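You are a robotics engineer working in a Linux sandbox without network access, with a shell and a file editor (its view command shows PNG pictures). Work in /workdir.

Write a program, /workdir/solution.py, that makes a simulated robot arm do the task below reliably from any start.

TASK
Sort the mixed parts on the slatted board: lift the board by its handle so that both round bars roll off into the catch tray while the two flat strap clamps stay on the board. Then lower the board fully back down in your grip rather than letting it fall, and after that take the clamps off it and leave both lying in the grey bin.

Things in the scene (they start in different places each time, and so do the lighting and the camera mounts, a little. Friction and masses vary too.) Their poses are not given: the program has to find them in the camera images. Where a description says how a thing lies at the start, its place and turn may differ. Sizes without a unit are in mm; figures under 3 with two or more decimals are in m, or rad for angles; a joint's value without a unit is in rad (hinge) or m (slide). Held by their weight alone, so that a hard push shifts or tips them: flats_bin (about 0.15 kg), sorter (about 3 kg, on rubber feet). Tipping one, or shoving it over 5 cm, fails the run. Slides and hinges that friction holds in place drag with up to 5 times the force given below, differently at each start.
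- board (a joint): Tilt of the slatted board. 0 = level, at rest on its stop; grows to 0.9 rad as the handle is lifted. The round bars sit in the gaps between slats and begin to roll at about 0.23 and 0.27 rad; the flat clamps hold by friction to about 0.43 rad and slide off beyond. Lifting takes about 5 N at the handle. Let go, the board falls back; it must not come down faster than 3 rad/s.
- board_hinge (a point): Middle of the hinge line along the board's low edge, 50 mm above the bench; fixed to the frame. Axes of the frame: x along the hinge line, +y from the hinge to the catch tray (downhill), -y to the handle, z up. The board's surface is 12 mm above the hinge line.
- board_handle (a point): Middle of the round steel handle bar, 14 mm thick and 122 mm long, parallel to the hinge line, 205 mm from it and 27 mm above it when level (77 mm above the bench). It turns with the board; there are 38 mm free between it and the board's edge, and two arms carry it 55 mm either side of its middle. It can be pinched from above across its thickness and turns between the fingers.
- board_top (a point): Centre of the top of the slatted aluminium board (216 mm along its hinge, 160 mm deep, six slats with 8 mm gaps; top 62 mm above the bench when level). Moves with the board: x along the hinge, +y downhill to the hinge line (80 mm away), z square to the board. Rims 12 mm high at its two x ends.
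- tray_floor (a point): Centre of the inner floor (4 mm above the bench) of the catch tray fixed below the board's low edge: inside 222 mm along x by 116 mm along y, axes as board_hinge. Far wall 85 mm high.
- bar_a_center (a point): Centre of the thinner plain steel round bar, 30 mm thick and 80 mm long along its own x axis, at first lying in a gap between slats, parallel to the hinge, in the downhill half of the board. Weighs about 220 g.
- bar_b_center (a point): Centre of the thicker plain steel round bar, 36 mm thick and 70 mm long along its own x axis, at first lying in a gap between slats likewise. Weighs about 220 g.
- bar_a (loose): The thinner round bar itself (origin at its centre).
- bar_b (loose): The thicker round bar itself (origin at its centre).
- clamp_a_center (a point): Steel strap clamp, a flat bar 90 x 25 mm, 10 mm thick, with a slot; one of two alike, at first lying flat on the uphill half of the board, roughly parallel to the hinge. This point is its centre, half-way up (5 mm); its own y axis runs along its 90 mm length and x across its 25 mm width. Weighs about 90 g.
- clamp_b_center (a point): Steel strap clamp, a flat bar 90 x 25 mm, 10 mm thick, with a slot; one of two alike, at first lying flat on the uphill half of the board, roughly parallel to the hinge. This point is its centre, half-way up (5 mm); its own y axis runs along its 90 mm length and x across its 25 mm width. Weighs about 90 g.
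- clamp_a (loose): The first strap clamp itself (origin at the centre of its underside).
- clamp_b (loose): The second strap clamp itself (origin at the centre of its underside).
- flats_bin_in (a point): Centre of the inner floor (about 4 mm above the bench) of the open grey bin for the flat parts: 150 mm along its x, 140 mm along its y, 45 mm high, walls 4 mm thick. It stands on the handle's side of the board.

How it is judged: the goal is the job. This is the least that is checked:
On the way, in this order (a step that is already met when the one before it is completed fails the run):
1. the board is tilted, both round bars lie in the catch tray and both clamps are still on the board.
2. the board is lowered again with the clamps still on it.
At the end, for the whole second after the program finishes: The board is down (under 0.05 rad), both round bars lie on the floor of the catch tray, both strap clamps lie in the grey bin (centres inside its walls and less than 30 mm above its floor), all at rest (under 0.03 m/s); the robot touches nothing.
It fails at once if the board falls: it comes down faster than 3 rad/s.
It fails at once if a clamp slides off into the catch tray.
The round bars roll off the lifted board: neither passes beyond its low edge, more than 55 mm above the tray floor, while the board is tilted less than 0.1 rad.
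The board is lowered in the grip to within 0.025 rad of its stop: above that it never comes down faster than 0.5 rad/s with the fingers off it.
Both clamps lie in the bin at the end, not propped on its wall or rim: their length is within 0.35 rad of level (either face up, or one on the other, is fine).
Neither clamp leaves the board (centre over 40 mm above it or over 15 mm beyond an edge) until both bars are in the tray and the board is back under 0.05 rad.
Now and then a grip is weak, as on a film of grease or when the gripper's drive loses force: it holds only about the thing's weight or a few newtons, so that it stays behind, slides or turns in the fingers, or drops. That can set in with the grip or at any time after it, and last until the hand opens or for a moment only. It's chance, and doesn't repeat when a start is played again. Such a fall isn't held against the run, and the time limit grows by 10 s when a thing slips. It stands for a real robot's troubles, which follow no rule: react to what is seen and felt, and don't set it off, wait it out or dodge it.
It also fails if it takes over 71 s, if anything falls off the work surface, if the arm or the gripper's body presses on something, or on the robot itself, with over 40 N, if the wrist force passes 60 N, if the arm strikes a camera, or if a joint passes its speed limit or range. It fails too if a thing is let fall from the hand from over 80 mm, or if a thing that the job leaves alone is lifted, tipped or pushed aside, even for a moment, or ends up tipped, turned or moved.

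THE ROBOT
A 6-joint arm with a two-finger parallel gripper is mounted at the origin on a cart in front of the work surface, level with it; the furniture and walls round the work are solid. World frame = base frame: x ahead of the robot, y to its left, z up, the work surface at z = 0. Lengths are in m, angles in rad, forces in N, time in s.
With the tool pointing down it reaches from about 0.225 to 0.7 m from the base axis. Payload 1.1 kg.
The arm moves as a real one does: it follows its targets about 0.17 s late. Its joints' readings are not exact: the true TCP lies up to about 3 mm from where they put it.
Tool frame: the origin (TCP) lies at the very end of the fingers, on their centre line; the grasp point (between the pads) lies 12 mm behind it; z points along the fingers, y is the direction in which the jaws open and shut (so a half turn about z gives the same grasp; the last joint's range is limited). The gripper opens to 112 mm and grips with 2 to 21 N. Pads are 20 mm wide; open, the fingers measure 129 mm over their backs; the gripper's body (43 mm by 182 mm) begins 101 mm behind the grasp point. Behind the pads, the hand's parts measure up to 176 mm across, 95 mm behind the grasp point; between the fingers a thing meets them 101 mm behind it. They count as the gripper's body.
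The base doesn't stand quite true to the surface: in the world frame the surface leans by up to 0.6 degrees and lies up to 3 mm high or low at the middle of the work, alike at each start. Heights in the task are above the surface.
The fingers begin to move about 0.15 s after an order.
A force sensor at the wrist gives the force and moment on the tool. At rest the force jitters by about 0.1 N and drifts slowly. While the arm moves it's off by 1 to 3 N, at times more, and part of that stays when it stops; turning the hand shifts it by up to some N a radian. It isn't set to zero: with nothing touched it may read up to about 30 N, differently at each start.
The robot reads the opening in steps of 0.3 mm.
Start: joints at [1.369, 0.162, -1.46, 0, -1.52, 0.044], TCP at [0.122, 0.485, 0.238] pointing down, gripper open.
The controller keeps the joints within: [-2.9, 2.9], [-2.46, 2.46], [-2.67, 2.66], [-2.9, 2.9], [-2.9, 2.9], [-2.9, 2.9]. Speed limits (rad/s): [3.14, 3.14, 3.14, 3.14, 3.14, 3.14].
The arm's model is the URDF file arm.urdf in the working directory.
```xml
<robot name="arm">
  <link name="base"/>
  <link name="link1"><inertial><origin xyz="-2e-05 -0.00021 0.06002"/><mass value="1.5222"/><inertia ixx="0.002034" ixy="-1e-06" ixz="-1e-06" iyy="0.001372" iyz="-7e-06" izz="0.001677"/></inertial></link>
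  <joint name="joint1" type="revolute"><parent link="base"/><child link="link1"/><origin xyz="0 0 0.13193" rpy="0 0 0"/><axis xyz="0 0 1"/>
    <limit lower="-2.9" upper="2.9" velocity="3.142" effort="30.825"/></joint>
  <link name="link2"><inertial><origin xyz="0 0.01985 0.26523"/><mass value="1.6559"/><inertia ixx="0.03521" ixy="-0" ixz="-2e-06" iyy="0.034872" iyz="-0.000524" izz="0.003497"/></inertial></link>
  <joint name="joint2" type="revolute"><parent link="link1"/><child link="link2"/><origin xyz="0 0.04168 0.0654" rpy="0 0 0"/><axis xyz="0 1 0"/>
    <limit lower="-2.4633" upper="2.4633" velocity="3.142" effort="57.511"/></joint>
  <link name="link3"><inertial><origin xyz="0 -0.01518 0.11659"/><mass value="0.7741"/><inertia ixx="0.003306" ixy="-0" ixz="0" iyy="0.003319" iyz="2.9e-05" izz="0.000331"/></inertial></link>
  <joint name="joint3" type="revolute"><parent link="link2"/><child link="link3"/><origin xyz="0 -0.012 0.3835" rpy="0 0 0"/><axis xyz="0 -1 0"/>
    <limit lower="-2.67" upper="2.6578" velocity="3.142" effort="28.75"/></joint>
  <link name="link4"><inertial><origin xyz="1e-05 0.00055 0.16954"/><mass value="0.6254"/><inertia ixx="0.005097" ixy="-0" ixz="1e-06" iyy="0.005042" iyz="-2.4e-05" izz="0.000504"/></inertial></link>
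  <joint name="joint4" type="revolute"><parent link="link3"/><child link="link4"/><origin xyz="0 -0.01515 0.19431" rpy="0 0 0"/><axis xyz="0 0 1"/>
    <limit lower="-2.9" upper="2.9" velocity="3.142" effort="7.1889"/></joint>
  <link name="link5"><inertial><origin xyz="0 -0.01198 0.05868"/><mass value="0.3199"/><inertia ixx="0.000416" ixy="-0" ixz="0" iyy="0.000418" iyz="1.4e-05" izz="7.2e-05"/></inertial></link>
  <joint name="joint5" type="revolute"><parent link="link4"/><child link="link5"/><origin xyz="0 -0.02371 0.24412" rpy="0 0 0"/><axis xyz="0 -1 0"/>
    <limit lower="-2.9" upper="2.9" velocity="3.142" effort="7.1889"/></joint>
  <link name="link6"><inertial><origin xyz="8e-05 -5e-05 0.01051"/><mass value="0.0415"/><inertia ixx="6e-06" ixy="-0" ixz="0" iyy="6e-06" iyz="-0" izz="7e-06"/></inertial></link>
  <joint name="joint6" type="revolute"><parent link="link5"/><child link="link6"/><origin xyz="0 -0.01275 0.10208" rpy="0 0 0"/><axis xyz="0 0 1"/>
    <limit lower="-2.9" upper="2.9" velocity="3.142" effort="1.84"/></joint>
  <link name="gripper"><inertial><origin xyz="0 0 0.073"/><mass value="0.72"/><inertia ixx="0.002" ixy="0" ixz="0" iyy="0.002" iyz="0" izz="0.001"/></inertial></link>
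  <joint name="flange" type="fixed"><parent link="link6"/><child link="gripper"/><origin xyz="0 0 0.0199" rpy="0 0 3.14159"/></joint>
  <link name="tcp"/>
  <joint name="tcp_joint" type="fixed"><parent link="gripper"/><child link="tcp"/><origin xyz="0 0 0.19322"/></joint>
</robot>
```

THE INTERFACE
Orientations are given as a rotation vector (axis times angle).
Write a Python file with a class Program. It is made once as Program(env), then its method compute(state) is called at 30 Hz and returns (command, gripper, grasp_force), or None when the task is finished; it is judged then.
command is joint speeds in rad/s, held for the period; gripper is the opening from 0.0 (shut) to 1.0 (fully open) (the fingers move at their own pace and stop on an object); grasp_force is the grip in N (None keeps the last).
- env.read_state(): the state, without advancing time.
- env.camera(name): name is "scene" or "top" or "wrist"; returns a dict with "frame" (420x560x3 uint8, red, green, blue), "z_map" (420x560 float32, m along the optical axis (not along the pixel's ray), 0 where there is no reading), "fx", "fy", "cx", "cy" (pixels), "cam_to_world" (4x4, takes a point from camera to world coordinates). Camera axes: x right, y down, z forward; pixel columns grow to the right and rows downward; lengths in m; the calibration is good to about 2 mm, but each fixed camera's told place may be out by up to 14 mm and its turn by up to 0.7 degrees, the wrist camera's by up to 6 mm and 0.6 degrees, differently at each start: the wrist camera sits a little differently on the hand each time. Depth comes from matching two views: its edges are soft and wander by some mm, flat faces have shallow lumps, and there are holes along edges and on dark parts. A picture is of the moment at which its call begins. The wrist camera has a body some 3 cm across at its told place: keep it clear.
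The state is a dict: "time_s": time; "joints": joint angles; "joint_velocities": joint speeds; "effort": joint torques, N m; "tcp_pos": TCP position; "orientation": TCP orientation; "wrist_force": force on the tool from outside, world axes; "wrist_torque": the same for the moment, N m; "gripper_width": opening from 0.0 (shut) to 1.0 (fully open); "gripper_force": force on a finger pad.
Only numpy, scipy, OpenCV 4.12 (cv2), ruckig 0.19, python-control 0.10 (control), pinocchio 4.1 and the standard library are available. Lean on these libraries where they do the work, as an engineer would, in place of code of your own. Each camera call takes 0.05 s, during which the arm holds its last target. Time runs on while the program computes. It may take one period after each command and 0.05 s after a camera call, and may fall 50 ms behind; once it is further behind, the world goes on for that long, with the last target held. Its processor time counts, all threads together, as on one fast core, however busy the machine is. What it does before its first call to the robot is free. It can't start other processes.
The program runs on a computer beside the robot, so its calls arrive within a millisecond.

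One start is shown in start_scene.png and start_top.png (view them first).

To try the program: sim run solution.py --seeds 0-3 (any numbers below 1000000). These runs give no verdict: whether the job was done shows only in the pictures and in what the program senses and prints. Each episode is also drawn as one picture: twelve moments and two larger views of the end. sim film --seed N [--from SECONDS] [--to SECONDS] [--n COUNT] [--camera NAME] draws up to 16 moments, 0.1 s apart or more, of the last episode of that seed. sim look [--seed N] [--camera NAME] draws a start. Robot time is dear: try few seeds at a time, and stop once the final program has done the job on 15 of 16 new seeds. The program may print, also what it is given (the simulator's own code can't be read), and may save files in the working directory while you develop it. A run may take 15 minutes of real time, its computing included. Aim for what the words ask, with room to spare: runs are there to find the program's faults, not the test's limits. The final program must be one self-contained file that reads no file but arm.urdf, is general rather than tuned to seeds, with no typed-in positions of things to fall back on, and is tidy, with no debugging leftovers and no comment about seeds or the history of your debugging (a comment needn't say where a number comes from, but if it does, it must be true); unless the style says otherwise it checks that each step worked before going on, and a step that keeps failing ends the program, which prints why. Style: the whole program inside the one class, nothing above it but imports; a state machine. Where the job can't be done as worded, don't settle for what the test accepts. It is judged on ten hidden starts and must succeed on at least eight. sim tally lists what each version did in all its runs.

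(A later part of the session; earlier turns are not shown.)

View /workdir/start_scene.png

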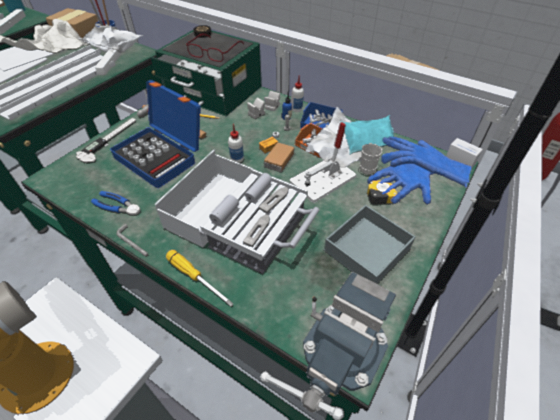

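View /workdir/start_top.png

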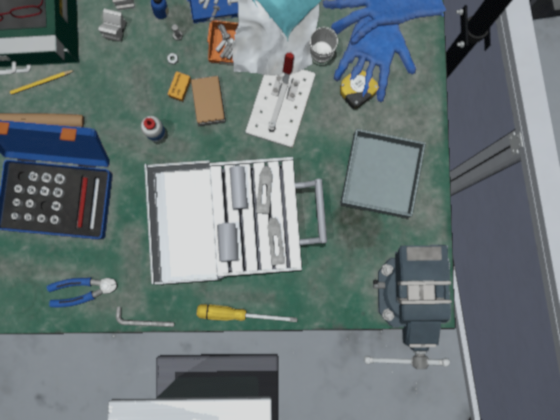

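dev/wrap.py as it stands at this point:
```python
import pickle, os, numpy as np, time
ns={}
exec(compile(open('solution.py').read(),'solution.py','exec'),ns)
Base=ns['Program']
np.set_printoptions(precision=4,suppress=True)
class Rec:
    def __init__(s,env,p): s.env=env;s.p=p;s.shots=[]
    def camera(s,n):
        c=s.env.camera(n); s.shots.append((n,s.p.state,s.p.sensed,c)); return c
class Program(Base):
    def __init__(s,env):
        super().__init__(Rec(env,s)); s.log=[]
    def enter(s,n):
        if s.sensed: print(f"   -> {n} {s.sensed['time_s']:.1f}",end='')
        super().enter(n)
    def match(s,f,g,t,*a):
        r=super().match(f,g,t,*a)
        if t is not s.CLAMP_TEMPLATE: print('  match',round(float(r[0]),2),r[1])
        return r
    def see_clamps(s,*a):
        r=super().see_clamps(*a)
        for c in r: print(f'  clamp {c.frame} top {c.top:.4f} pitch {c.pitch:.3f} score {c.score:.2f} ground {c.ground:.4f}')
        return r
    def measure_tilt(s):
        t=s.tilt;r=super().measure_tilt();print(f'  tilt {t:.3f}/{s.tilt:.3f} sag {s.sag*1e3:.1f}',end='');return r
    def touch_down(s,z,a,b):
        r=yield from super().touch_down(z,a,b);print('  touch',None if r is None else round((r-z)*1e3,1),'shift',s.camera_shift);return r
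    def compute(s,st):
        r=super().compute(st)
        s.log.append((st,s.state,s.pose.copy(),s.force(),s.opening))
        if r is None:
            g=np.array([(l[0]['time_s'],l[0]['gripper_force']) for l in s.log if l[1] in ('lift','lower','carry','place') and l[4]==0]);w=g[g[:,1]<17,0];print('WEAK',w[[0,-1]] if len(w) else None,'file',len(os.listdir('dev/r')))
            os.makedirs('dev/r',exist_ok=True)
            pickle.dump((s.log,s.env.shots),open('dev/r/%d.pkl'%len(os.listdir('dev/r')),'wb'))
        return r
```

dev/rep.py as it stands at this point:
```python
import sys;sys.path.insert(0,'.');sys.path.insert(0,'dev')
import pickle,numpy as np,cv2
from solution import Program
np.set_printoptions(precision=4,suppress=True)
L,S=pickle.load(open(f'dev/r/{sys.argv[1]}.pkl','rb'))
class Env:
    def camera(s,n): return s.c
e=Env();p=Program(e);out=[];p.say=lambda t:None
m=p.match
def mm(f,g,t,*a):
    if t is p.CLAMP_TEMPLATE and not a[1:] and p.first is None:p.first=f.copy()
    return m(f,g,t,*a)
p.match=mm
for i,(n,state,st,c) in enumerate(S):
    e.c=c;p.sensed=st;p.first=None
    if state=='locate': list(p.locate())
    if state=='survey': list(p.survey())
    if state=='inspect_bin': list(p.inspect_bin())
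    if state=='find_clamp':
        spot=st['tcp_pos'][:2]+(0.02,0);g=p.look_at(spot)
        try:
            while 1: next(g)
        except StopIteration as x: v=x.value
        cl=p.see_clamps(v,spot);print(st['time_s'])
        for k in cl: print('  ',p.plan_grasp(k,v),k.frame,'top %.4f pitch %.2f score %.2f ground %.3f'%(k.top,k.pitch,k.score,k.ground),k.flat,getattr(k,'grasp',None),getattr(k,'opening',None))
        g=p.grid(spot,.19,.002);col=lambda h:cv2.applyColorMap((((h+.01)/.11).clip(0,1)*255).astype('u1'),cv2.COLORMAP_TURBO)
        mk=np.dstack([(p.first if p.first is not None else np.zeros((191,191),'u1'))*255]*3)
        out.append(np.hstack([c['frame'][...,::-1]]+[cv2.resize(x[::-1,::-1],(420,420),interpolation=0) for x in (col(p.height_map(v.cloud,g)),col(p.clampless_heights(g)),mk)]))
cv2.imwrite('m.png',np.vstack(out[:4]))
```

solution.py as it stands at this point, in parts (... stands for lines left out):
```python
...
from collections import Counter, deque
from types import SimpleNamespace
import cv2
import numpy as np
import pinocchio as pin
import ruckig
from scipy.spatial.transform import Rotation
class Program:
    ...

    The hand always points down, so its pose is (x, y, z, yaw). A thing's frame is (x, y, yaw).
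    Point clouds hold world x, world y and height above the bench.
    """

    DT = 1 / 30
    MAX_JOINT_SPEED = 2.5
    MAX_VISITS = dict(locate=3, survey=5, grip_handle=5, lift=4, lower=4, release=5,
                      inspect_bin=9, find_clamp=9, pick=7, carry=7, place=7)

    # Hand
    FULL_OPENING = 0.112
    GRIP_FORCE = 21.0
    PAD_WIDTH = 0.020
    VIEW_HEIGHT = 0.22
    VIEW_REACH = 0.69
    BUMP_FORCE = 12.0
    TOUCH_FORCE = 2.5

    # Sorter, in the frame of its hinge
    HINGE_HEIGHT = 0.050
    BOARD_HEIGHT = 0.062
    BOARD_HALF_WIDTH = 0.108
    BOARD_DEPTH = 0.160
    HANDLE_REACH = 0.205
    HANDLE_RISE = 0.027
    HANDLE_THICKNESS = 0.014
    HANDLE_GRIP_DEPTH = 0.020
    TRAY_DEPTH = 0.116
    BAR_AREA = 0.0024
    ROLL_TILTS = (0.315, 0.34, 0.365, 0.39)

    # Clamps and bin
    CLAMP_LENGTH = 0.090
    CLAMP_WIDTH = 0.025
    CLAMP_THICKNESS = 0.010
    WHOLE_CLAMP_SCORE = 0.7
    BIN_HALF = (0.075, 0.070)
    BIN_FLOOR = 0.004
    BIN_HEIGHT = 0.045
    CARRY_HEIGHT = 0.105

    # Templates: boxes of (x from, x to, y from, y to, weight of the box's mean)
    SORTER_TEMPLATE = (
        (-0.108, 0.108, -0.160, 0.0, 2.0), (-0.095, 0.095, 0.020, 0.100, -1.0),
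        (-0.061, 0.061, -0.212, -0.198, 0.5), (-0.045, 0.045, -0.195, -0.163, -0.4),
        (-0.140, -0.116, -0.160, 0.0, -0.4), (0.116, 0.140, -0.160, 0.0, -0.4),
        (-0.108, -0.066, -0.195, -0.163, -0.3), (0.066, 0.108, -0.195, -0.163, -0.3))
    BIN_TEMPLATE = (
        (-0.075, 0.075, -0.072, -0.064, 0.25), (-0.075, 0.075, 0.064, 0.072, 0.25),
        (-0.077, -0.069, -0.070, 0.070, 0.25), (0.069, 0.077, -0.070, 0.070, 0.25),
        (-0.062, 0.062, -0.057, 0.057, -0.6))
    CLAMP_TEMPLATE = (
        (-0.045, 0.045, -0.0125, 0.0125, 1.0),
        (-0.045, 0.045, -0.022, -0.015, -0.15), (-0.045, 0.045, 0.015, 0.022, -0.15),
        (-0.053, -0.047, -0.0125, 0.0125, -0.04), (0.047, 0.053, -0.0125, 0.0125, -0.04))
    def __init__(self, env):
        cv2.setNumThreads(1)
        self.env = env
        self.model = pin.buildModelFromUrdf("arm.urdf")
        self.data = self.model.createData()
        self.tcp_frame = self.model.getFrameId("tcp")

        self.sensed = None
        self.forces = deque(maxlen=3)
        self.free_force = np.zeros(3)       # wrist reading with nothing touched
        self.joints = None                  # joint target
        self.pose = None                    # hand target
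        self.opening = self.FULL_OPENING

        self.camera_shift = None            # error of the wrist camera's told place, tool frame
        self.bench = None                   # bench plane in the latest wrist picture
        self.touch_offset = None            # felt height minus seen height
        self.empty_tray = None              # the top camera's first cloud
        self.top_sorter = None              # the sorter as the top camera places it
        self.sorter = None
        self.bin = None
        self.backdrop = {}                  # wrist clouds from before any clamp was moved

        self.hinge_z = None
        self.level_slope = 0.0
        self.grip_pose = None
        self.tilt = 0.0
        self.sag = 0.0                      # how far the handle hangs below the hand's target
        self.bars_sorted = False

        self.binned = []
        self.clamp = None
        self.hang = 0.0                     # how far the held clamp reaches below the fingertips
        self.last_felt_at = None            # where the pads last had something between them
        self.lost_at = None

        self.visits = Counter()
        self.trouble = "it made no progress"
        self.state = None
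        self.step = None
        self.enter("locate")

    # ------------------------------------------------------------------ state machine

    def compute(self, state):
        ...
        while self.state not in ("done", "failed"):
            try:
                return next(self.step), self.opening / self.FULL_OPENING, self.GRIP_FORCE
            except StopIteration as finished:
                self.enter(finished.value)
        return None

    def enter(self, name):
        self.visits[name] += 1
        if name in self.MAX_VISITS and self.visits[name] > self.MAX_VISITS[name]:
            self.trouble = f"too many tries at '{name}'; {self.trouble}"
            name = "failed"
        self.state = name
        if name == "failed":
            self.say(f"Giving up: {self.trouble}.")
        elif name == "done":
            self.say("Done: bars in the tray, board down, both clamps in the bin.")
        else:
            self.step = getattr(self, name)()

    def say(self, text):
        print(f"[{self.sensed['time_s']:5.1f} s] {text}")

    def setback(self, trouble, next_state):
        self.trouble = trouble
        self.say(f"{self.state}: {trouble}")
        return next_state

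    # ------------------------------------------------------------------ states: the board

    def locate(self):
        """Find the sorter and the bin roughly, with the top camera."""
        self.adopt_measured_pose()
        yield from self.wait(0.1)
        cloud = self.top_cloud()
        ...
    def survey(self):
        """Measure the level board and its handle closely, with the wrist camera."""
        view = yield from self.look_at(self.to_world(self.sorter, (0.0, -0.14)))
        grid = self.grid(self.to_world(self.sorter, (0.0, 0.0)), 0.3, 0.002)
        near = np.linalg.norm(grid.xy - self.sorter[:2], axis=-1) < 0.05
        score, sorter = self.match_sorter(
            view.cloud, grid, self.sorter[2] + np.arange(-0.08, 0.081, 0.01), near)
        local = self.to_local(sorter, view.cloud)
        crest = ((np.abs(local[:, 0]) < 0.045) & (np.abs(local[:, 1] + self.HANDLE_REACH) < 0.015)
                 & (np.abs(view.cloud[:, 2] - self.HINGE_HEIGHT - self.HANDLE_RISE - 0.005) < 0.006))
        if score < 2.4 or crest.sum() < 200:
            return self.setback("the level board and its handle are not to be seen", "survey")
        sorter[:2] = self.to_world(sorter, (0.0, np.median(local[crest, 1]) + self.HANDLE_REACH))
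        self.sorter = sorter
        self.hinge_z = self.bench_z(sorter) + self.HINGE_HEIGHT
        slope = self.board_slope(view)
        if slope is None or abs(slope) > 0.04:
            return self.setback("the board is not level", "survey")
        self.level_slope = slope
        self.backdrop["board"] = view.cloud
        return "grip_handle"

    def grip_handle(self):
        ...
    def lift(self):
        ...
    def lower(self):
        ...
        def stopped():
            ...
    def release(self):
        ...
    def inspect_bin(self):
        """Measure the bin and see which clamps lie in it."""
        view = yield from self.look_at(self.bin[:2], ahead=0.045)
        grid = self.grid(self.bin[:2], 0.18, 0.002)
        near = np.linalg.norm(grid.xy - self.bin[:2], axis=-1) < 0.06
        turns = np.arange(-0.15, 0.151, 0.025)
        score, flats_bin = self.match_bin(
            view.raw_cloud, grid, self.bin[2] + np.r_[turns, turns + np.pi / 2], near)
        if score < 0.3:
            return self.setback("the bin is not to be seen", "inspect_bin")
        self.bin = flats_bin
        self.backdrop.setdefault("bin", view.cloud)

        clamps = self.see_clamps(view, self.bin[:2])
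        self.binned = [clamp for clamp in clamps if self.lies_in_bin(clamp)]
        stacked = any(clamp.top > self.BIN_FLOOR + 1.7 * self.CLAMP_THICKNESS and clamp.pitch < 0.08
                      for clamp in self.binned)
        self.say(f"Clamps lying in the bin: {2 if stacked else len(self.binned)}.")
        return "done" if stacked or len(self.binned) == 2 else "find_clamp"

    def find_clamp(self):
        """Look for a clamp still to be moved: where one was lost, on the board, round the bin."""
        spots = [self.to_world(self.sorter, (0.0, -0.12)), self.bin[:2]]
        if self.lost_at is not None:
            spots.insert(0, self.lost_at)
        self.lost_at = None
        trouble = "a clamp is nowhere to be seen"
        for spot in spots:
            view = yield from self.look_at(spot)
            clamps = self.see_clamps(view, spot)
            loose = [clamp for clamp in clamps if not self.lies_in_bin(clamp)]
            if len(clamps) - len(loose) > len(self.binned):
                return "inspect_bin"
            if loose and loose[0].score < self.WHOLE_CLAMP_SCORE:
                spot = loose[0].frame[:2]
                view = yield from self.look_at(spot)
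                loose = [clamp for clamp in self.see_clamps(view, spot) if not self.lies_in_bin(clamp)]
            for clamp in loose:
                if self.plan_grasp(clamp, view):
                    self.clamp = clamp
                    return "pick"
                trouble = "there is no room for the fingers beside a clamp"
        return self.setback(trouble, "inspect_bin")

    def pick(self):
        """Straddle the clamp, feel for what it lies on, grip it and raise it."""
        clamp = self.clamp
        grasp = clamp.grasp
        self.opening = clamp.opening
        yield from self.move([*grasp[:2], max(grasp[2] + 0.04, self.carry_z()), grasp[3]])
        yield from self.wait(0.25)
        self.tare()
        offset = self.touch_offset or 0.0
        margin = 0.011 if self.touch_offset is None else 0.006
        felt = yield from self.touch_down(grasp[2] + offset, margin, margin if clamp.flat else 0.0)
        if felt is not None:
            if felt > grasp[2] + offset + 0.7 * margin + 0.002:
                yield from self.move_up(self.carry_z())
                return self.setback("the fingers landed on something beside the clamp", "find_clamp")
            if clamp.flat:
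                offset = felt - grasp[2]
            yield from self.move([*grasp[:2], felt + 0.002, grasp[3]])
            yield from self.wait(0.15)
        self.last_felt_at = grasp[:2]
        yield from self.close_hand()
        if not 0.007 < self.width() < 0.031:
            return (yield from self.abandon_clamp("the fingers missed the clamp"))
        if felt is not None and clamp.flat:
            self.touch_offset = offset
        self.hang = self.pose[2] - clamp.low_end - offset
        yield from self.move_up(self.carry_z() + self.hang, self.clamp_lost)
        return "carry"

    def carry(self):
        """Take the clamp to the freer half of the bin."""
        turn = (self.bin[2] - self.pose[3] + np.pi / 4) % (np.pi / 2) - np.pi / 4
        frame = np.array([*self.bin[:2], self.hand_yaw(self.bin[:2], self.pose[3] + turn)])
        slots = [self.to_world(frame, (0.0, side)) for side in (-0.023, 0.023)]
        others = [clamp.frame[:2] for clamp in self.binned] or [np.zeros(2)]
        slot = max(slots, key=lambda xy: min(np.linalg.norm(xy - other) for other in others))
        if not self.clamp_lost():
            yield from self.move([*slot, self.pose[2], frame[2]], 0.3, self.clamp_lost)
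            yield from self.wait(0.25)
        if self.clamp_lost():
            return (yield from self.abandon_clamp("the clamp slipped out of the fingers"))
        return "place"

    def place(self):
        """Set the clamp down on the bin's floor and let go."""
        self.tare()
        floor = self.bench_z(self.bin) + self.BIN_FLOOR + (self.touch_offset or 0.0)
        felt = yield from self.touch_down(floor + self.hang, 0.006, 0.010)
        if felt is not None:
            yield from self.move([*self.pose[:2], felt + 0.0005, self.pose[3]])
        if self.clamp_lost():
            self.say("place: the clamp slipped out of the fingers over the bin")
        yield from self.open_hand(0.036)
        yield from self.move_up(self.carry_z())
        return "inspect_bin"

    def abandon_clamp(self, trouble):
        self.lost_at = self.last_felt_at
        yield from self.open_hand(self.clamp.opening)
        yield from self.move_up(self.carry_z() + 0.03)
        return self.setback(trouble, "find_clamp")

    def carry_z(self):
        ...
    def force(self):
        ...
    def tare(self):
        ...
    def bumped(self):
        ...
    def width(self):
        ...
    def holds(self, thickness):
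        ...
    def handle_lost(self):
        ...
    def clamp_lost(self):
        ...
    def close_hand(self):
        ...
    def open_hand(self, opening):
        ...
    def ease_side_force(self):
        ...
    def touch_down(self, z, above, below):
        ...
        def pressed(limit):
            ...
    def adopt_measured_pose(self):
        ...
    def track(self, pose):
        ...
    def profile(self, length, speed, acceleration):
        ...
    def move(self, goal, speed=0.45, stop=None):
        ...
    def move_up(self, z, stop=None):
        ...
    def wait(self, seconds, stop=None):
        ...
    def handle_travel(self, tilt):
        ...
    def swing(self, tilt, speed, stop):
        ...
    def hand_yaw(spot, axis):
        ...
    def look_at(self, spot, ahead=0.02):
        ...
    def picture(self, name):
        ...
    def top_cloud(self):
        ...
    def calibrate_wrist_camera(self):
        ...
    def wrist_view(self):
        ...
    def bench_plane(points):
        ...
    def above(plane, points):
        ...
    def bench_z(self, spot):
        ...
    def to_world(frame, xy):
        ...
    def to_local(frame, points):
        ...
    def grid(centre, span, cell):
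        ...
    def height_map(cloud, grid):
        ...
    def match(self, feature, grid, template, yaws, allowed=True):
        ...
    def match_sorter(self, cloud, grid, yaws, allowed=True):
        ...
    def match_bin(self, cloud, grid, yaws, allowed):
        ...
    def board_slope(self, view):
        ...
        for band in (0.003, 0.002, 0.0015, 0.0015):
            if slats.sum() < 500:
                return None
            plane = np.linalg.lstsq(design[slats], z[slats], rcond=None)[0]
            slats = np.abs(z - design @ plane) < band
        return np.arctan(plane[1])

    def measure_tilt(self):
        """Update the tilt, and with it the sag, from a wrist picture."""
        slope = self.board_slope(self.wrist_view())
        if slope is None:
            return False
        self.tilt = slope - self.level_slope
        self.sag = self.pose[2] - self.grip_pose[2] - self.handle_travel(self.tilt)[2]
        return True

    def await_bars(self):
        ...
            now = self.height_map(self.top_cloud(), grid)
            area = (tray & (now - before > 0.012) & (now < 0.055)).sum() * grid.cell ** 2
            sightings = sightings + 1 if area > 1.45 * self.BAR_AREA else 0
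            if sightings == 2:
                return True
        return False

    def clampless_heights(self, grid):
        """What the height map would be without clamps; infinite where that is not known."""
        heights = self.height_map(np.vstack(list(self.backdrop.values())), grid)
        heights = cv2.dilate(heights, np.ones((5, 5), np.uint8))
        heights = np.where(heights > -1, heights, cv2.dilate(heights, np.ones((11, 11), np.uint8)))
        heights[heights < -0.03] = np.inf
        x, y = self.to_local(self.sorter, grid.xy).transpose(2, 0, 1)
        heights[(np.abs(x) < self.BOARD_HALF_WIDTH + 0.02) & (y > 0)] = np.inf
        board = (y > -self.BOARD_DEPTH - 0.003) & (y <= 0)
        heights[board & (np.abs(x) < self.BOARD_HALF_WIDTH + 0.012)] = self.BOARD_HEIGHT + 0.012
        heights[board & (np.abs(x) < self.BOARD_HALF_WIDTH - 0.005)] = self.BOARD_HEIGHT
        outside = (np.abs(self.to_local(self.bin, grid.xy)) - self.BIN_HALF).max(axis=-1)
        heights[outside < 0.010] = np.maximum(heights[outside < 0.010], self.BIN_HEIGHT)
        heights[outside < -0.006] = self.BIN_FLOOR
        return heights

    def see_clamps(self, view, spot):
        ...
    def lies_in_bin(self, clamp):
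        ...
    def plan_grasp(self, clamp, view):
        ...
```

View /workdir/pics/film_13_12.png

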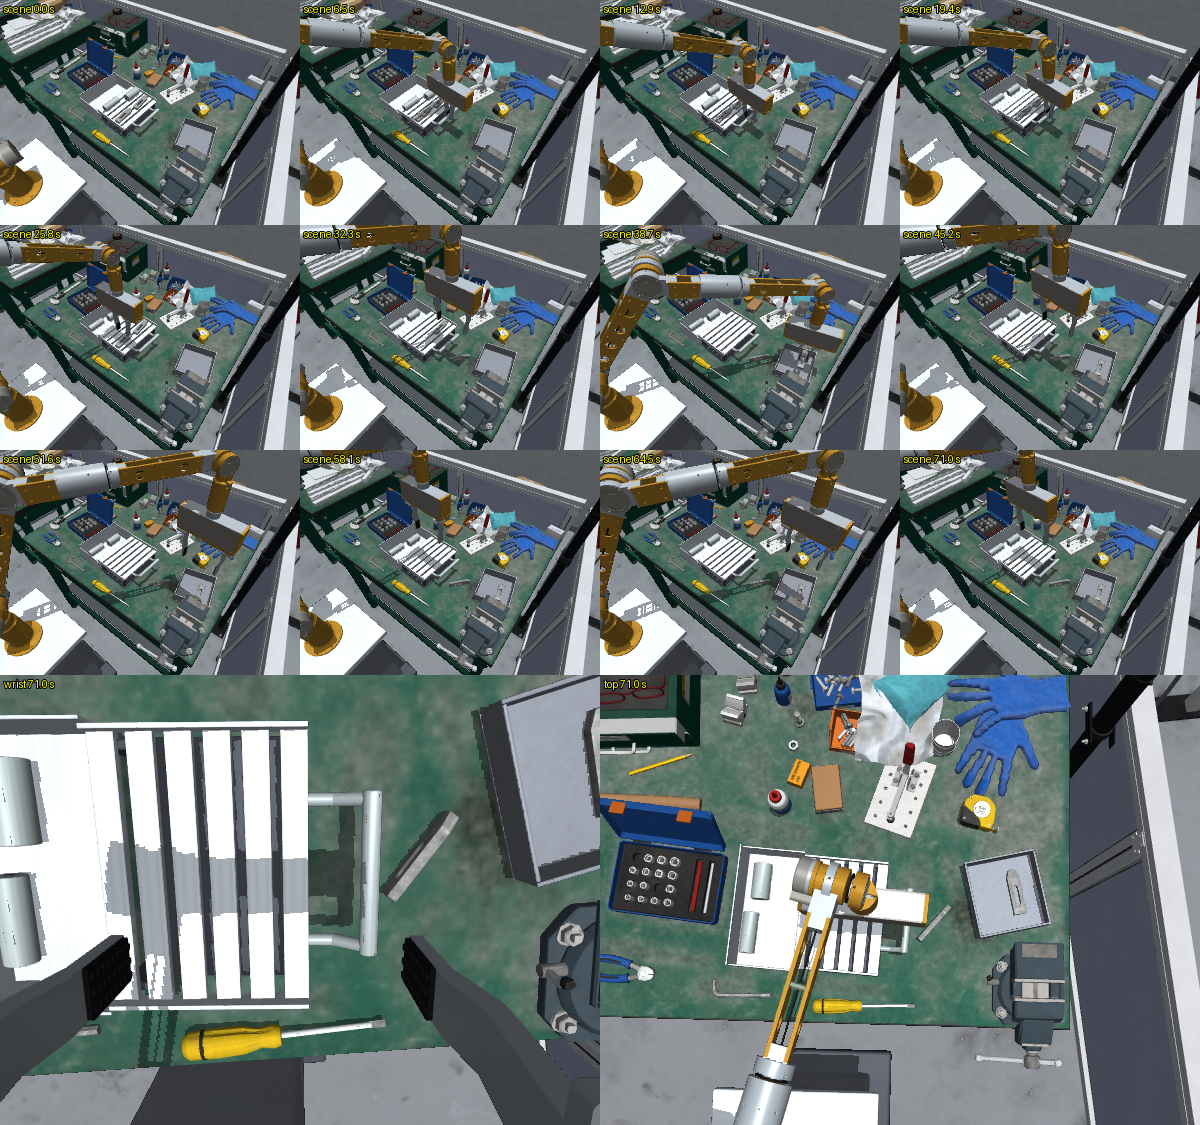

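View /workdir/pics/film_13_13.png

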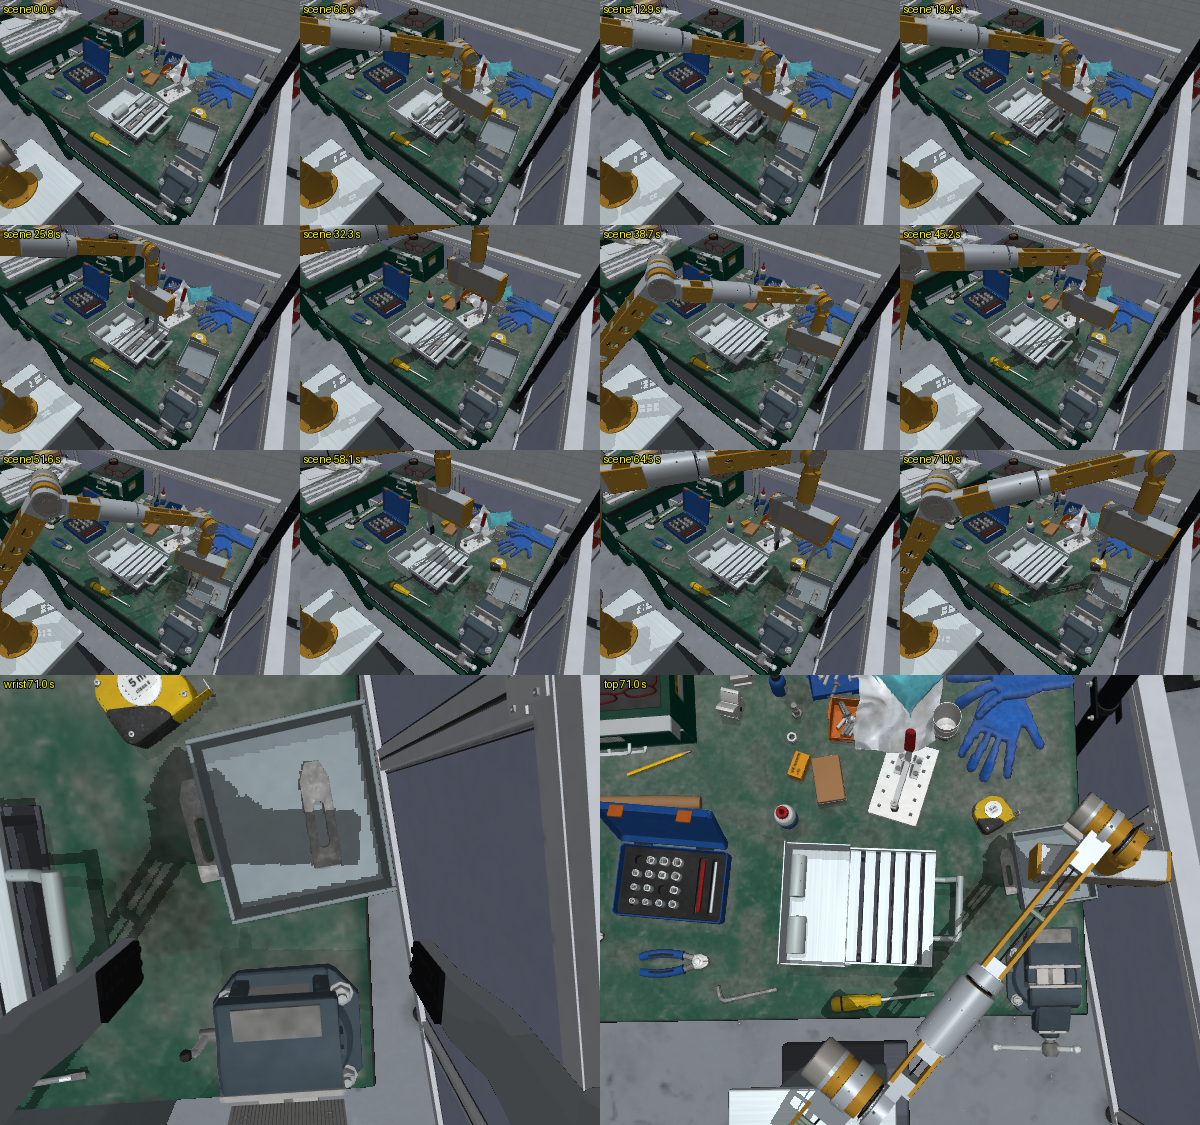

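```bash
cd /workdir; python3 - <<'E'
s=open('solution.py').read()
def rep(a,b):
    global s
    assert s.count(a)==1,(a,s.count(a))
    s=s.replace(a,b)
def sect(a,b,t):
    global s
    i=s.index(a);j=s.index(b) if b else len(s)
    s=s[:i]+t+s[j:]
sect("    MAX_VISITS =","\n    # Hand","    MAX_SETBACKS = 3\n")
rep("""        self.backdrop = {}                  # wrist clouds from before any clamp was moved
""","""        self.board_cloud = None
        self.bin_cloud = None
        self.backdrop = None                # the wrist camera's first clouds, with the bin left out
""")
rep("""        self.binned = []
""","""        self.binned = 0
        self.expected = 0                   # how many clamps should be in the bin by now
""")
rep("""        self.visits = Counter()
        self.trouble = "it made no progress"
""","""        self.setbacks = Counter()
        self.fatal_trouble = None
""")
sect("    def enter(self","    # ------------------------------------------------------------------ states: the board",'''    def enter(self, name):
        """Switch state. Before giving up, the board is put down and let go if that can be done."""
        can_put_down = name in ("lower", "release") and self.setbacks["lower"] < self.MAX_SETBACKS
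        self.state = "failed" if self.fatal_trouble and not can_put_down else name
        if self.state == "failed":
            self.say(f"Giving up: {self.fatal_trouble}.")
        elif self.state == "done":
            self.say("Done: bars in the tray, board down, both clamps in the bin.")
        else:
            self.step = getattr(self, name)()

    def say(self, text):
        print(f"[{self.sensed['time_s']:5.1f} s] {text}")

    def setback(self, trouble, next_state):
        """Note that the present state did not work; returns the state that is to put it right."""
        self.say(f"{self.state}: {trouble}")
        self.setbacks[self.state] += 1
        if self.setbacks[self.state] >= self.MAX_SETBACKS:
            self.fatal_trouble = f"'{self.state}' failed {self.MAX_SETBACKS} times, last because {trouble}"
        return next_state

''')
rep('self.backdrop["board"] = view.cloud','self.board_cloud = view.cloud')
sect('        self.bin = flats_bin\n        self.backdrop.setd',"    def find_clamp",'''        self.bin, self.bin_cloud = flats_bin, view.cloud
        if self.backdrop is None:
            self.backdrop = np.vstack([self.board_cloud, view.cloud])
            of_bin = (self.outside_bin(self.backdrop) < 0.015) & (self.backdrop[:, 2] < self.BIN_HEIGHT + 0.01)
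            self.backdrop[of_bin, 2] = 0.0

        binned = [clamp for clamp in self.see_clamps(view, self.bin[:2]) if self.lies_in_bin(clamp)]
        self.binned = 2 if any(self.lies_on_the_other(clamp) for clamp in binned) else len(binned)
        self.say(f"Clamps lying in the bin: {self.binned}.")
        if self.binned == 2:
            return "done"
        expected, self.expected = self.expected, self.binned
        if self.binned < expected:
            return self.setback("a clamp did not come to lie in the bin", "find_clamp")
        return "find_clamp"

''')
rep("""            if len(clamps) - len(loose) > len(self.binned):
""","""            if len(clamps) - len(loose) > self.binned:
                self.expected = len(clamps) - len(loose)
""")
rep("if loose and loose[0].score < self.WHOLE_CLAMP_SCORE:","if loose and not loose[0].whole:")
rep("    WHOLE_CLAMP_SCORE = 0.7\n","")
sect("    def pick(self)","    def abandon_clamp",'''    def pick(self):
        """Straddle the clamp, feel for what it lies on, grip it and raise it."""
        clamp, grasp = self.clamp, self.clamp.grasp
        self.opening = clamp.opening
        yield from self.move([*grasp[:2], max(grasp[2] + 0.04, self.carry_z()), grasp[3]])
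        yield from self.wait(0.25)
        self.tare()
        offset = self.touch_offset or 0.0
        margin = 0.011 if self.touch_offset is None else 0.007
        felt = yield from self.touch_down(grasp[2] + offset, margin, margin if clamp.flat else 0.0)
        if felt is not None:
            if felt > grasp[2] + offset + margin - 0.001:
                yield from self.move_up(self.carry_z())
                return self.setback("the fingers landed on something beside the clamp", "find_clamp")
            if clamp.flat:
                offset = felt - grasp[2]
            yield from self.move([*grasp[:2], felt + 0.002, grasp[3]])
            yield from self.wait(0.15)
        self.last_felt_at = grasp[:2]
        yield from self.close_hand()
        sizes = [self.CLAMP_LENGTH] if clamp.by_ends else [self.CLAMP_WIDTH, self.CLAMP_THICKNESS]
        if not sizes[-1] - 0.003 < self.width() < sizes[0] + 0.004:
            return (yield from self.abandon_clamp("the fingers missed the clamp"))
        if felt is not None and clamp.flat:
            self.touch_offset = offset
        self.hang = self.pose[2] - clamp.low_end - offset
        yield from self.move_up(self.carry_z() + self.hang, self.clamp_lost)
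        return "carry"

    def carry(self):
        """Take the clamp to a free place over the bin."""
        if not self.clamp_lost():
            x, y, yaw = self.plan_release()
            yield from self.move([x, y, self.pose[2], yaw], 0.3, self.clamp_lost)
            yield from self.wait(0.25)
        if self.clamp_lost():
            return (yield from self.abandon_clamp("the clamp slipped out of the fingers"))
        return "place"

    def place(self):
        """Set the clamp down on the bin's floor and let go."""
        self.tare()
        let_go = self.width() + 0.009
        floor = self.bench_z(self.bin) + self.BIN_FLOOR + (self.touch_offset or 0.0)
        felt = yield from self.touch_down(floor + self.hang, 0.006, 0.010)
        if felt is not None:
            yield from self.move([*self.pose[:2], felt + 0.0005, self.pose[3]])
        if self.clamp_lost():
            self.say("place: the clamp slipped out of the fingers over the bin")
        else:
            yield from self.open_hand(let_go)
        yield from self.move_up(self.carry_z())
        self.expected += 1
        return "inspect_bin"

''')
sect("    def clampless_heights",None,'''    def outside_bin(self, points):
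        """How far outside the bin's outline each point is; negative inside."""
        return (np.abs(self.to_local(self.bin, points)) - self.BIN_HALF).max(axis=-1)

    def clampless_heights(self, grid):
        """What the height map would be without clamps and the bin's walls; infinite where not known."""
        heights = cv2.dilate(self.height_map(self.backdrop, grid), np.ones((5, 5), np.uint8))
        heights = np.where(heights > -1, heights, cv2.dilate(heights, np.ones((11, 11), np.uint8)))
        outside = self.outside_bin(grid.xy)
        heights[(heights == -1) & (outside < 0.03)] = 0.0
        heights[heights < -0.03] = np.inf
        heights[outside < 0] = self.BIN_FLOOR
        x, y = self.to_local(self.sorter, grid.xy).transpose(2, 0, 1)
        heights[(np.abs(x) < self.BOARD_HALF_WIDTH + 0.02) & (y > 0)] = np.inf
        board = (y > -self.BOARD_DEPTH - 0.003) & (y <= 0)
        heights[board & (np.abs(x) < self.BOARD_HALF_WIDTH + 0.012)] = self.BOARD_HEIGHT + 0.012
        heights[board & (np.abs(x) < self.BOARD_HALF_WIDTH - 0.005)] = self.BOARD_HEIGHT
        return heights

    def see_clamps(self, view, spot):
        """Up to two clamps near a spot: whatever of their size stands out from the clampless scene."""
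        grid = self.grid(spot, 0.19, 0.002)
        heights = self.height_map(view.cloud, grid)
        ground = self.clampless_heights(grid)
        at_wall = np.abs(self.outside_bin(grid.xy) + 0.002) < 0.009
        rim = at_wall & (heights > 0.02) & (heights < self.BIN_HEIGHT + 0.004)
        raised = (heights - ground > self.CLAMP_THICKNESS / 2) & (heights < self.CARRY_HEIGHT) & ~rim
        mask = cv2.morphologyEx(raised.astype(np.uint8), cv2.MORPH_CLOSE,
                                cv2.getStructuringElement(cv2.MORPH_ELLIPSE, (7, 7)))
        mask = cv2.morphologyEx(mask, cv2.MORPH_OPEN, cv2.getStructuringElement(cv2.MORPH_CROSS, (3, 3)))
        clamps = []
        while len(clamps) < 2 and mask.sum() > 100:
            _, frame = self.match(mask, grid, self.CLAMP_TEMPLATE, np.arange(0, np.pi, 0.15))
            score, frame = self.match(mask, grid, self.CLAMP_TEMPLATE, frame[2] + np.arange(-0.1, 0.11, 0.025),
                                      np.linalg.norm(grid.xy - frame[:2], axis=-1) < 0.02)
            x, y = self.to_local(frame, grid.xy).transpose(2, 0, 1)
            outside = np.maximum(np.abs(x) - self.CLAMP_LENGTH / 2, np.abs(y) - self.CLAMP_WIDTH / 2)
            face = (outside < 0) & raised & (mask > 0)
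            if score < 0.18 or face.sum() < 60:
                break
            rise, top = np.polyfit(x[face], heights[face], 1)
            below = np.median(ground[face])
            on_edge = (score < 0.5 and np.ptp(x[face]) > 0.06
                       and abs(top - below - self.CLAMP_WIDTH) < 0.007 and abs(rise) < 0.15)
            if score < 0.33 and not on_edge:
                break
            if score < 0.7 and np.ptp(x[face]) > 0.06:
                drift, side = np.polyfit(x[face], y[face], 1)
                frame = np.r_[self.to_world(frame, (0.0, side)), frame[2] + np.arctan(drift)]
            mask[outside < 0.003] = 0
            pitch = abs(np.arctan(rise))
            flat = on_edge or (pitch < 0.08 and top - below < 1.5 * self.CLAMP_THICKNESS)
            clamps.append(SimpleNamespace(frame=frame, top=top, ground=below, rise=rise, pitch=pitch,
                                          flat=flat, whole=score > 0.7))
        return clamps

    def lies_in_bin(self, clamp):
        return self.outside_bin(clamp.frame) < 0 and clamp.pitch < 0.28 and clamp.top < self.BIN_FLOOR + 0.03

    def lies_on_the_other(self, clamp):
        return (clamp.whole and clamp.pitch < 0.08
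                and abs(clamp.top - self.BIN_FLOOR - 2 * self.CLAMP_THICKNESS) < 0.003)

    # ------------------------------------------------------------------ room for the hand

    def points_above(self, cloud, frame, half_size, height):
        """How many points of a cloud are in a rectangle and above a height."""
        local = self.to_local(frame, cloud[cloud[:, 2] > height])
        return int((np.abs(local) < half_size).all(axis=1).sum())

    def body_fits(self, frame, tip):
        return self.points_above(self.backdrop, frame, self.BODY_HALF_SIZE, tip + self.BODY_CLEARANCE) < 15

    def plan_grasp(self, clamp, view):
        """Choose a grasp with room for the hand: across the clamp if it can be, else by its ends."""
        bench = self.bench_z(clamp.frame)
        low_end = clamp.top - abs(clamp.rise) * self.CLAMP_LENGTH / 2 - self.CLAMP_THICKNESS
        clamp.low_end = bench + (clamp.ground if clamp.flat else low_end)

        local = np.abs(self.to_local(clamp.frame, view.cloud))
        own = ((local < (self.CLAMP_LENGTH / 2 + 0.006, self.CLAMP_WIDTH / 2 + 0.004)).all(axis=1)
               & (view.cloud[:, 2] < clamp.top + abs(clamp.rise) * self.CLAMP_LENGTH / 2 + 0.008))
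        cells = self.grid(self.bin[:2], 0.11, 0.001).xy.reshape(-1, 2)
        rim = cells[np.abs(self.outside_bin(cells) + 0.002) < 0.002]
        obstacles = np.vstack([view.cloud[~own & (local < 0.09).all(axis=1)],
                               np.c_[rim, np.full(len(rim), self.BIN_HEIGHT)]])

        options = [(shift, False, opening) for shift in (0.0, 0.012, -0.012, 0.024, -0.024)
                   for opening in (0.042, 0.033)]
        if clamp.flat:
            options.append((0.0, True, 0.106))
        options += [(shift, False, 0.033) for shift in (0.034, -0.034)]
        for shift, by_ends, opening in options:
            spot = self.to_world(clamp.frame, (shift, 0.0))
            frame = np.r_[spot, self.hand_yaw(spot, clamp.frame[2] + by_ends * np.pi / 2)]
            tip = clamp.ground if clamp.flat else max(clamp.ground, clamp.top + clamp.rise * shift - 0.016)
            sweep = (self.PAD_WIDTH / 2 + 0.001, opening / 2 + self.FINGER_THICKNESS)
            if self.points_above(obstacles, frame, sweep, tip + 0.006) < 12 and self.body_fits(frame, tip):
                clamp.grasp = np.r_[spot, bench + tip, frame[2]]
                clamp.opening, clamp.by_ends = opening, by_ends
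                return True
        return False

    def plan_release(self):
        """The hand's frame over the bin that best keeps clear of what already lies there."""
        by_ends = self.clamp.by_ends
        contents = self.bin_cloud[self.outside_bin(self.bin_cloud) < -0.012]
        outline = (0.015, 0.060) if by_ends else (0.047, 0.022)

        def cost(frame):
            overlap = self.points_above(contents, frame, outline, self.BIN_FLOOR + 0.006)
            return (not self.body_fits(frame, self.BIN_FLOOR), overlap // 100,
                    round(abs(frame[2] - self.pose[3]), 2), -np.linalg.norm(frame[:2] - self.pose[:2]))

        frames = []
        for axis in (self.bin[2], self.bin[2] + np.pi / 2):
            middle = np.r_[self.bin[:2], self.hand_yaw(self.bin[:2], axis)]
            for side in (-0.023, 0.023):
                frames.append(np.r_[self.to_world(middle, (side, 0.0) if by_ends else (0.0, side)), middle[2]])
        return min(frames, key=cost)
''')
rep("""    PAD_WIDTH = 0.020
""","""    PAD_WIDTH = 0.020
    FINGER_THICKNESS = 0.012
    BODY_HALF_SIZE = (0.028, 0.098)
    BODY_CLEARANCE = 0.095
""")
open('solution.py','w').write(s)
w=open('dev/wrap.py').read()
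w=w.replace("score {c.score:.2f}","whole {c.whole} flat {c.flat}").replace("if r is None:","if r is None or (st['time_s']>70 and not hasattr(s,'dumped')):\n            s.dumped=1")
w=w.replace("    def measure_tilt","    def plan_grasp(s,c,v):\n        r=super().plan_grasp(c,v);print('  grasp',r and (c.grasp,c.opening));return r\n    def measure_tilt")
open('dev/wrap.py','w').write(w)
w=open('dev/rep.py').read().replace("score %.2f","whole %d").replace("k.score","k.whole");open('dev/rep.py','w').write(w)
E
python3 dev/rep.py 7
mk(){ (cat dev/wrap.py; echo "$2"; cat dev/fault.txt) > dev/$1.py; }
mk fa "HS='none';HT=0.29;HD=0.5;HW=0.3;N=1;Y=-0.15"; sed -i 's/s.visits\[.carry.\]==N/s.binned==N-1/' dev/fault.txt dev/fa.py
sim run dev/fa.py --seeds 11-13
```

```text
14.5583
   True [ 0.5355 -0.1156  0.075 ] top 0.0731 pitch 0.00 whole 1 ground 0.062 True [ 0.5355 -0.1156  0.065   0.075 ] 0.042
   True [ 0.4315 -0.1056 -0.    ] top 0.0730 pitch 0.01 whole 1 ground 0.062 True [ 0.4315 -0.1056  0.0656  0.    ] 0.042
25.825
   True [ 0.537  -0.1159  0.05  ] top 0.0731 pitch 0.00 whole 1 ground 0.062 True [ 0.537  -0.1159  0.0651  0.05  ] 0.042
32.9417
   True [ 0.5503 -0.4187  0.225 ] top 0.0145 pitch 0.00 whole 1 ground 0.004 True [ 0.5503 -0.4187  0.0055  0.225 ] 0.042
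   True [ 0.5443 -0.2987  0.425 ] top 0.0105 pitch 0.00 whole 1 ground 0.002 True [ 0.5661 -0.2888  0.0046  0.425 ] 0.033
seed 11: ran (44.82 s, 1.25 s of it while the program computed)
  peaks (forces smoothed over 0.04 s; joint_speed as a share of its limit): {'wrist_N': 11.0, 'joint_speed': 0.58}
  printed:
      match 4.78 [ 0.465  -0.135  -0.1316]
      match 0.8 [ 0.525  -0.4374  3.08  ]
       -> survey 0.1  match 3.4 [ 0.477  -0.133  -0.1016]
       -> grip_handle 3.1   -> lift 6.0  tilt 0.180/0.177 sag 0.6  tilt 0.315/0.317 sag 0.2[  9.8 s] Both bars are in the tray; tilt 0.317 rad.
       -> lower 9.8  tilt 0.317/0.317 sag 0.2  tilt 0.090/0.112 sag -4.1  tilt -0.024/0.000 sag -9.2[ 13.8 s] The board is down; tilt 0.000 rad.
       -> release 13.8   -> inspect_bin 15.0  match 0.82 [ 0.539  -0.4374  3.055 ]
    [ 16.0 s] Clamps lying in the bin: 0.
       -> find_clamp 16.0  clamp [ 0.4089 -0.2396 -0.05  ] top 0.0732 pitch 0.006 whole True flat True ground 0.0620
      clamp [ 0.5189 -0.2396  0.1   ] top 0.0733 pitch 0.001 whole True flat True ground 0.0620
      grasp (array([ 0.4089, -0.2396,  0.0583, -0.05  ]), 0.042)
       -> pick 17.3  touch 4.4 shift [-0.0049  0.0014  0.    ]
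       -> carry 21.0INJECT clamp 21.45
    [ 23.3 s] carry: the clamp slipped out of the fingers
       -> find_clamp 23.3  clamp [ 0.5176 -0.242   0.05  ] top 0.0734 pitch 0.002 whole True flat True ground 0.0620
      grasp (array([ 0.5176, -0.242 ,  0.0567,  0.05  ]), 0.042)
       -> pick 24.5  touch 0.9 shift [-0.0049  0.0014  0.    ]
       -> carry 28.3   -> place 29.6  touch -6.3 shift [-0.0049  0.0014  0.    ]
       -> inspect_bin 33.0  match 0.8 [ 0.539  -0.4374  3.055 ]
      clamp [ 0.537  -0.4614 -0.05  ] top 0.0143 pitch 0.013 whole True flat True ground 0.0040
    [ 34.0 s] Clamps lying in the bin: 1.
       -> find_clamp 34.0  clamp [ 0.537  -0.4634 -0.05  ] top 0.0144 pitch 0.005 whole True flat True ground 0.0040
    [ 36.6 s] find_clamp: a clamp is nowhere to be seen
       -> inspect_bin 36.6  match 0.81 [ 0.539  -0.4374  3.055 ]
      clamp [ 0.539  -0.4614  3.075 ] top 0.0144 pitch 0.006 whole True flat True ground 0.0040
    [ 37.4 s] Clamps lying in the bin: 1.
       -> find_clamp 37.4  clamp [ 0.537  -0.4614 -0.05  ] top 0.0145 pitch 0.005 whole True flat True ground 0.0040
    [ 40.0 s] find_clamp: a clamp is nowhere to be seen
       -> inspect_bin 40.0  match 0.78 [ 0.539  -0.4374  3.055 ]
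      clamp [ 0.537  -0.4614 -0.05  ] top 0.0145 pitch 0.011 whole True flat True ground 0.0040
    [ 40.8 s] Clamps lying in the bin: 1.
       -> find_clamp 40.8  clamp [ 0.537  -0.4614 -0.05  ] top 0.0145 pitch 0.001 whole True flat True ground 0.0040
    [ 43.4 s] find_clamp: a clamp is nowhere to be seen
       -> inspect_bin 43.4[ 43.4 s] Giving up: 'find_clamp' failed 3 times, last because a clamp is nowhere to be seen.
    WEAK [21.6167 22.35  ] file 9
seed 12: ran (46.91 s, 0.97 s of it while the program computed)
  peaks (forces smoothed over 0.04 s; joint_speed as a share of its limit): {'wrist_N': 8.35, 'joint_speed': 0.5}
  printed:
      match 4.84 [ 0.495   0.01   -0.0616]
      match 0.72 [ 0.5402 -0.3904  0.28  ]
       -> survey 0.1  match 3.49 [ 0.497  -0.002  -0.0716]
       -> grip_handle 2.9   -> lift 5.8  tilt 0.180/0.157 sag 4.6  tilt 0.315/0.322 sag 3.2[  9.8 s] Both bars are in the tray; tilt 0.322 rad.
       -> lower 9.8  tilt 0.322/0.328 sag 2.2  tilt 0.090/0.099 sag 0.5  tilt -0.018/0.001 sag -3.4[ 13.7 s] The board is down; tilt 0.001 rad.
       -> release 13.7   -> inspect_bin 14.8  match 0.86 [ 0.5402 -0.3984  0.23  ]
    [ 16.0 s] Clamps lying in the bin: 0.
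       -> find_clamp 16.0  clamp [ 0.4306 -0.1058 -0.    ] top 0.0730 pitch 0.001 whole True flat True ground 0.0620
      clamp [ 0.5366 -0.1158  0.075 ] top 0.0731 pitch 0.001 whole True flat True ground 0.0620
      grasp (array([ 0.4306, -0.1058,  0.0656,  0.    ]), 0.042)
       -> pick 17.4  touch -2.9 shift [ 0.0018 -0.0009  0.    ]
       -> carry 21.6INJECT clamp 22.1
    [ 24.0 s] carry: the clamp slipped out of the fingers
       -> find_clamp 24.0  clamp [ 0.4732 -0.2699  2.625 ] top 0.0105 pitch 0.004 whole True flat True ground 0.0024
      clamp [ 0.5352 -0.1159  0.075 ] top 0.0734 pitch 0.001 whole True flat True ground 0.0620
      grasp (array([ 0.4732, -0.2699,  0.005 , -0.5166]), 0.042)
       -> pick 25.2  touch -2.2 shift [ 0.0018 -0.0009  0.    ]
       -> carry 29.8   -> place 31.1  touch 0.4 shift [ 0.0018 -0.0009  0.    ]
       -> inspect_bin 33.9  match 0.8 [ 0.5402 -0.3984  0.23  ]
      clamp [ 0.5462 -0.4184  0.225 ] top 0.0145 pitch 0.006 whole True flat True ground 0.0040
    [ 34.9 s] Clamps lying in the bin: 1.
       -> find_clamp 34.9  clamp [ 0.5366 -0.1138  0.1   ] top 0.0730 pitch 0.001 whole True flat True ground 0.0620
      grasp (array([ 0.5366, -0.1138,  0.0651,  0.1   ]), 0.042)
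       -> pick 36.4  touch 2.2 shift [ 0.0018 -0.0009  0.    ]
       -> carry 39.9   -> place 41.4  touch -1.0 shift [ 0.0018 -0.0009  0.    ]
       -> inspect_bin 44.3  match 0.77 [ 0.5402 -0.3984  0.23  ]
      clamp [ 0.5462 -0.4184  0.25  ] top 0.0145 pitch 0.000 whole True flat True ground 0.0040
      clamp [ 0.5322 -0.3744  0.225 ] top 0.0145 pitch 0.003 whole True flat True ground 0.0040
    [ 45.4 s] Clamps lying in the bin: 2.
       -> done 45.4[ 45.4 s] Done: bars in the tray, board down, both clamps in the bin.
    WEAK [22.2667 23.    ] file 10
seed 13: ran (49.53 s, 1.64 s of it while the program computed)
  peaks (forces smoothed over 0.04 s; joint_speed as a share of its limit): {'wrist_N': 8.34, 'joint_speed': 0.52}
  printed:
      match 4.83 [ 0.51   -0.07   -0.0616]
      match 0.75 [ 0.5752 -0.4024  0.14  ]
       -> survey 0.1  match 3.5 [ 0.5    -0.082  -0.0716]
       -> grip_handle 3.0   -> lift 5.9  tilt 0.180/0.159 sag 4.1  tilt 0.315/0.327 sag 1.9[  9.9 s] Both bars are in the tray; tilt 0.327 rad.
       -> lower 9.9  tilt 0.327/0.328 sag 1.7  tilt 0.090/0.080 sag 3.8  tilt -0.017/-0.000 sag 0.5[ 13.6 s] The board is down; tilt -0.000 rad.
       -> release 13.6   -> inspect_bin 14.7  match 0.84 [ 0.5592 -0.4104  0.14  ]
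    [ 15.7 s] Clamps lying in the bin: 0.
       -> find_clamp 15.7  clamp [ 0.4355 -0.18   -0.05  ] top 0.0731 pitch 0.006 whole True flat True ground 0.0620
      clamp [ 0.5335 -0.186   3.    ] top 0.0731 pitch 0.006 whole True flat True ground 0.0620
      grasp (array([ 0.4355, -0.18  ,  0.0633, -0.05  ]), 0.042)
       -> pick 17.0  touch -0.6 shift [-0.0003  0.0028  0.    ]
       -> carry 21.1INJECT clamp 21.5917
    [ 23.5 s] carry: the clamp slipped out of the fingers
       -> find_clamp 23.5  clamp [ 0.5369 -0.1873  3.    ] top 0.0733 pitch 0.002 whole True flat True ground 0.0620
      grasp (array([ 0.5369, -0.1873,  0.0629, -0.1416]), 0.042)
       -> pick 24.7  touch -0.2 shift [-0.0003  0.0028  0.    ]
       -> carry 28.5   -> place 29.9  touch -4.2 shift [-0.0003  0.0028  0.    ]
       -> inspect_bin 33.0  match 0.8 [ 0.5592 -0.4104  0.14  ]
      clamp [ 0.5612 -0.4344  0.125 ] top 0.0145 pitch 0.007 whole True flat True ground 0.0040
    [ 34.1 s] Clamps lying in the bin: 1.
       -> find_clamp 34.1  clamp [ 0.5612 -0.4344  0.125 ] top 0.0144 pitch 0.004 whole True flat True ground 0.0040
      clamp [ 0.4888 -0.2976  2.7867] top 0.0105 pitch 0.011 whole False flat True ground 0.0020
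      clamp [ 0.5628 -0.4336  0.15  ] top 0.0145 pitch 0.003 whole True flat True ground 0.0040
    [ 38.0 s] find_clamp: a clamp is nowhere to be seen
       -> inspect_bin 38.0  match 0.81 [ 0.5592 -0.4104  0.14  ]
      clamp [ 0.5612 -0.4344  0.125 ] top 0.0145 pitch 0.004 whole True flat True ground 0.0040
    [ 39.1 s] Clamps lying in the bin: 1.
       -> find_clamp 39.1  clamp [ 0.5612 -0.4344  0.1   ] top 0.0144 pitch 0.005 whole True flat True ground 0.0040
      clamp [ 0.4884 -0.2985  2.8336] top 0.0103 pitch 0.007 whole False flat True ground 0.0020
      clamp [ 0.5624 -0.4345  0.125 ] top 0.0145 pitch 0.006 whole True flat True ground 0.0040
    [ 43.0 s] find_clamp: a clamp is nowhere to be seen
       -> inspect_bin 43.0  match 0.81 [ 0.5592 -0.4104  0.14  ]
      clamp [ 0.5632 -0.4344  0.125 ] top 0.0144 pitch 0.004 whole True flat True ground 0.0040
    [ 44.2 s] Clamps lying in the bin: 1.
       -> find_clamp 44.2  clamp [ 0.5612 -0.4344  0.125 ] top 0.0144 pitch 0.001 whole True flat True ground 0.0040
      clamp [ 0.4887 -0.2978  2.7944] top 0.0102 pitch 0.015 whole False flat True ground 0.0020
      clamp [ 0.5627 -0.4338  0.125 ] top 0.0147 pitch 0.004 whole True flat True ground 0.0040
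    [ 48.0 s] find_clamp: a clamp is nowhere to be seen
       -> inspect_bin 48.0[ 48.0 s] Giving up: 'find_clamp' failed 3 times, last because a clamp is nowhere to be seen.
    WEAK [21.7583 22.4917] file 11
seed 11 drawn, picture: /workdir/pics/film_18_11.png
seed 12 drawn, picture: /workdir/pics/film_18_12.png
seed 13 drawn, picture: /workdir/pics/film_18_13.png
3 run
```

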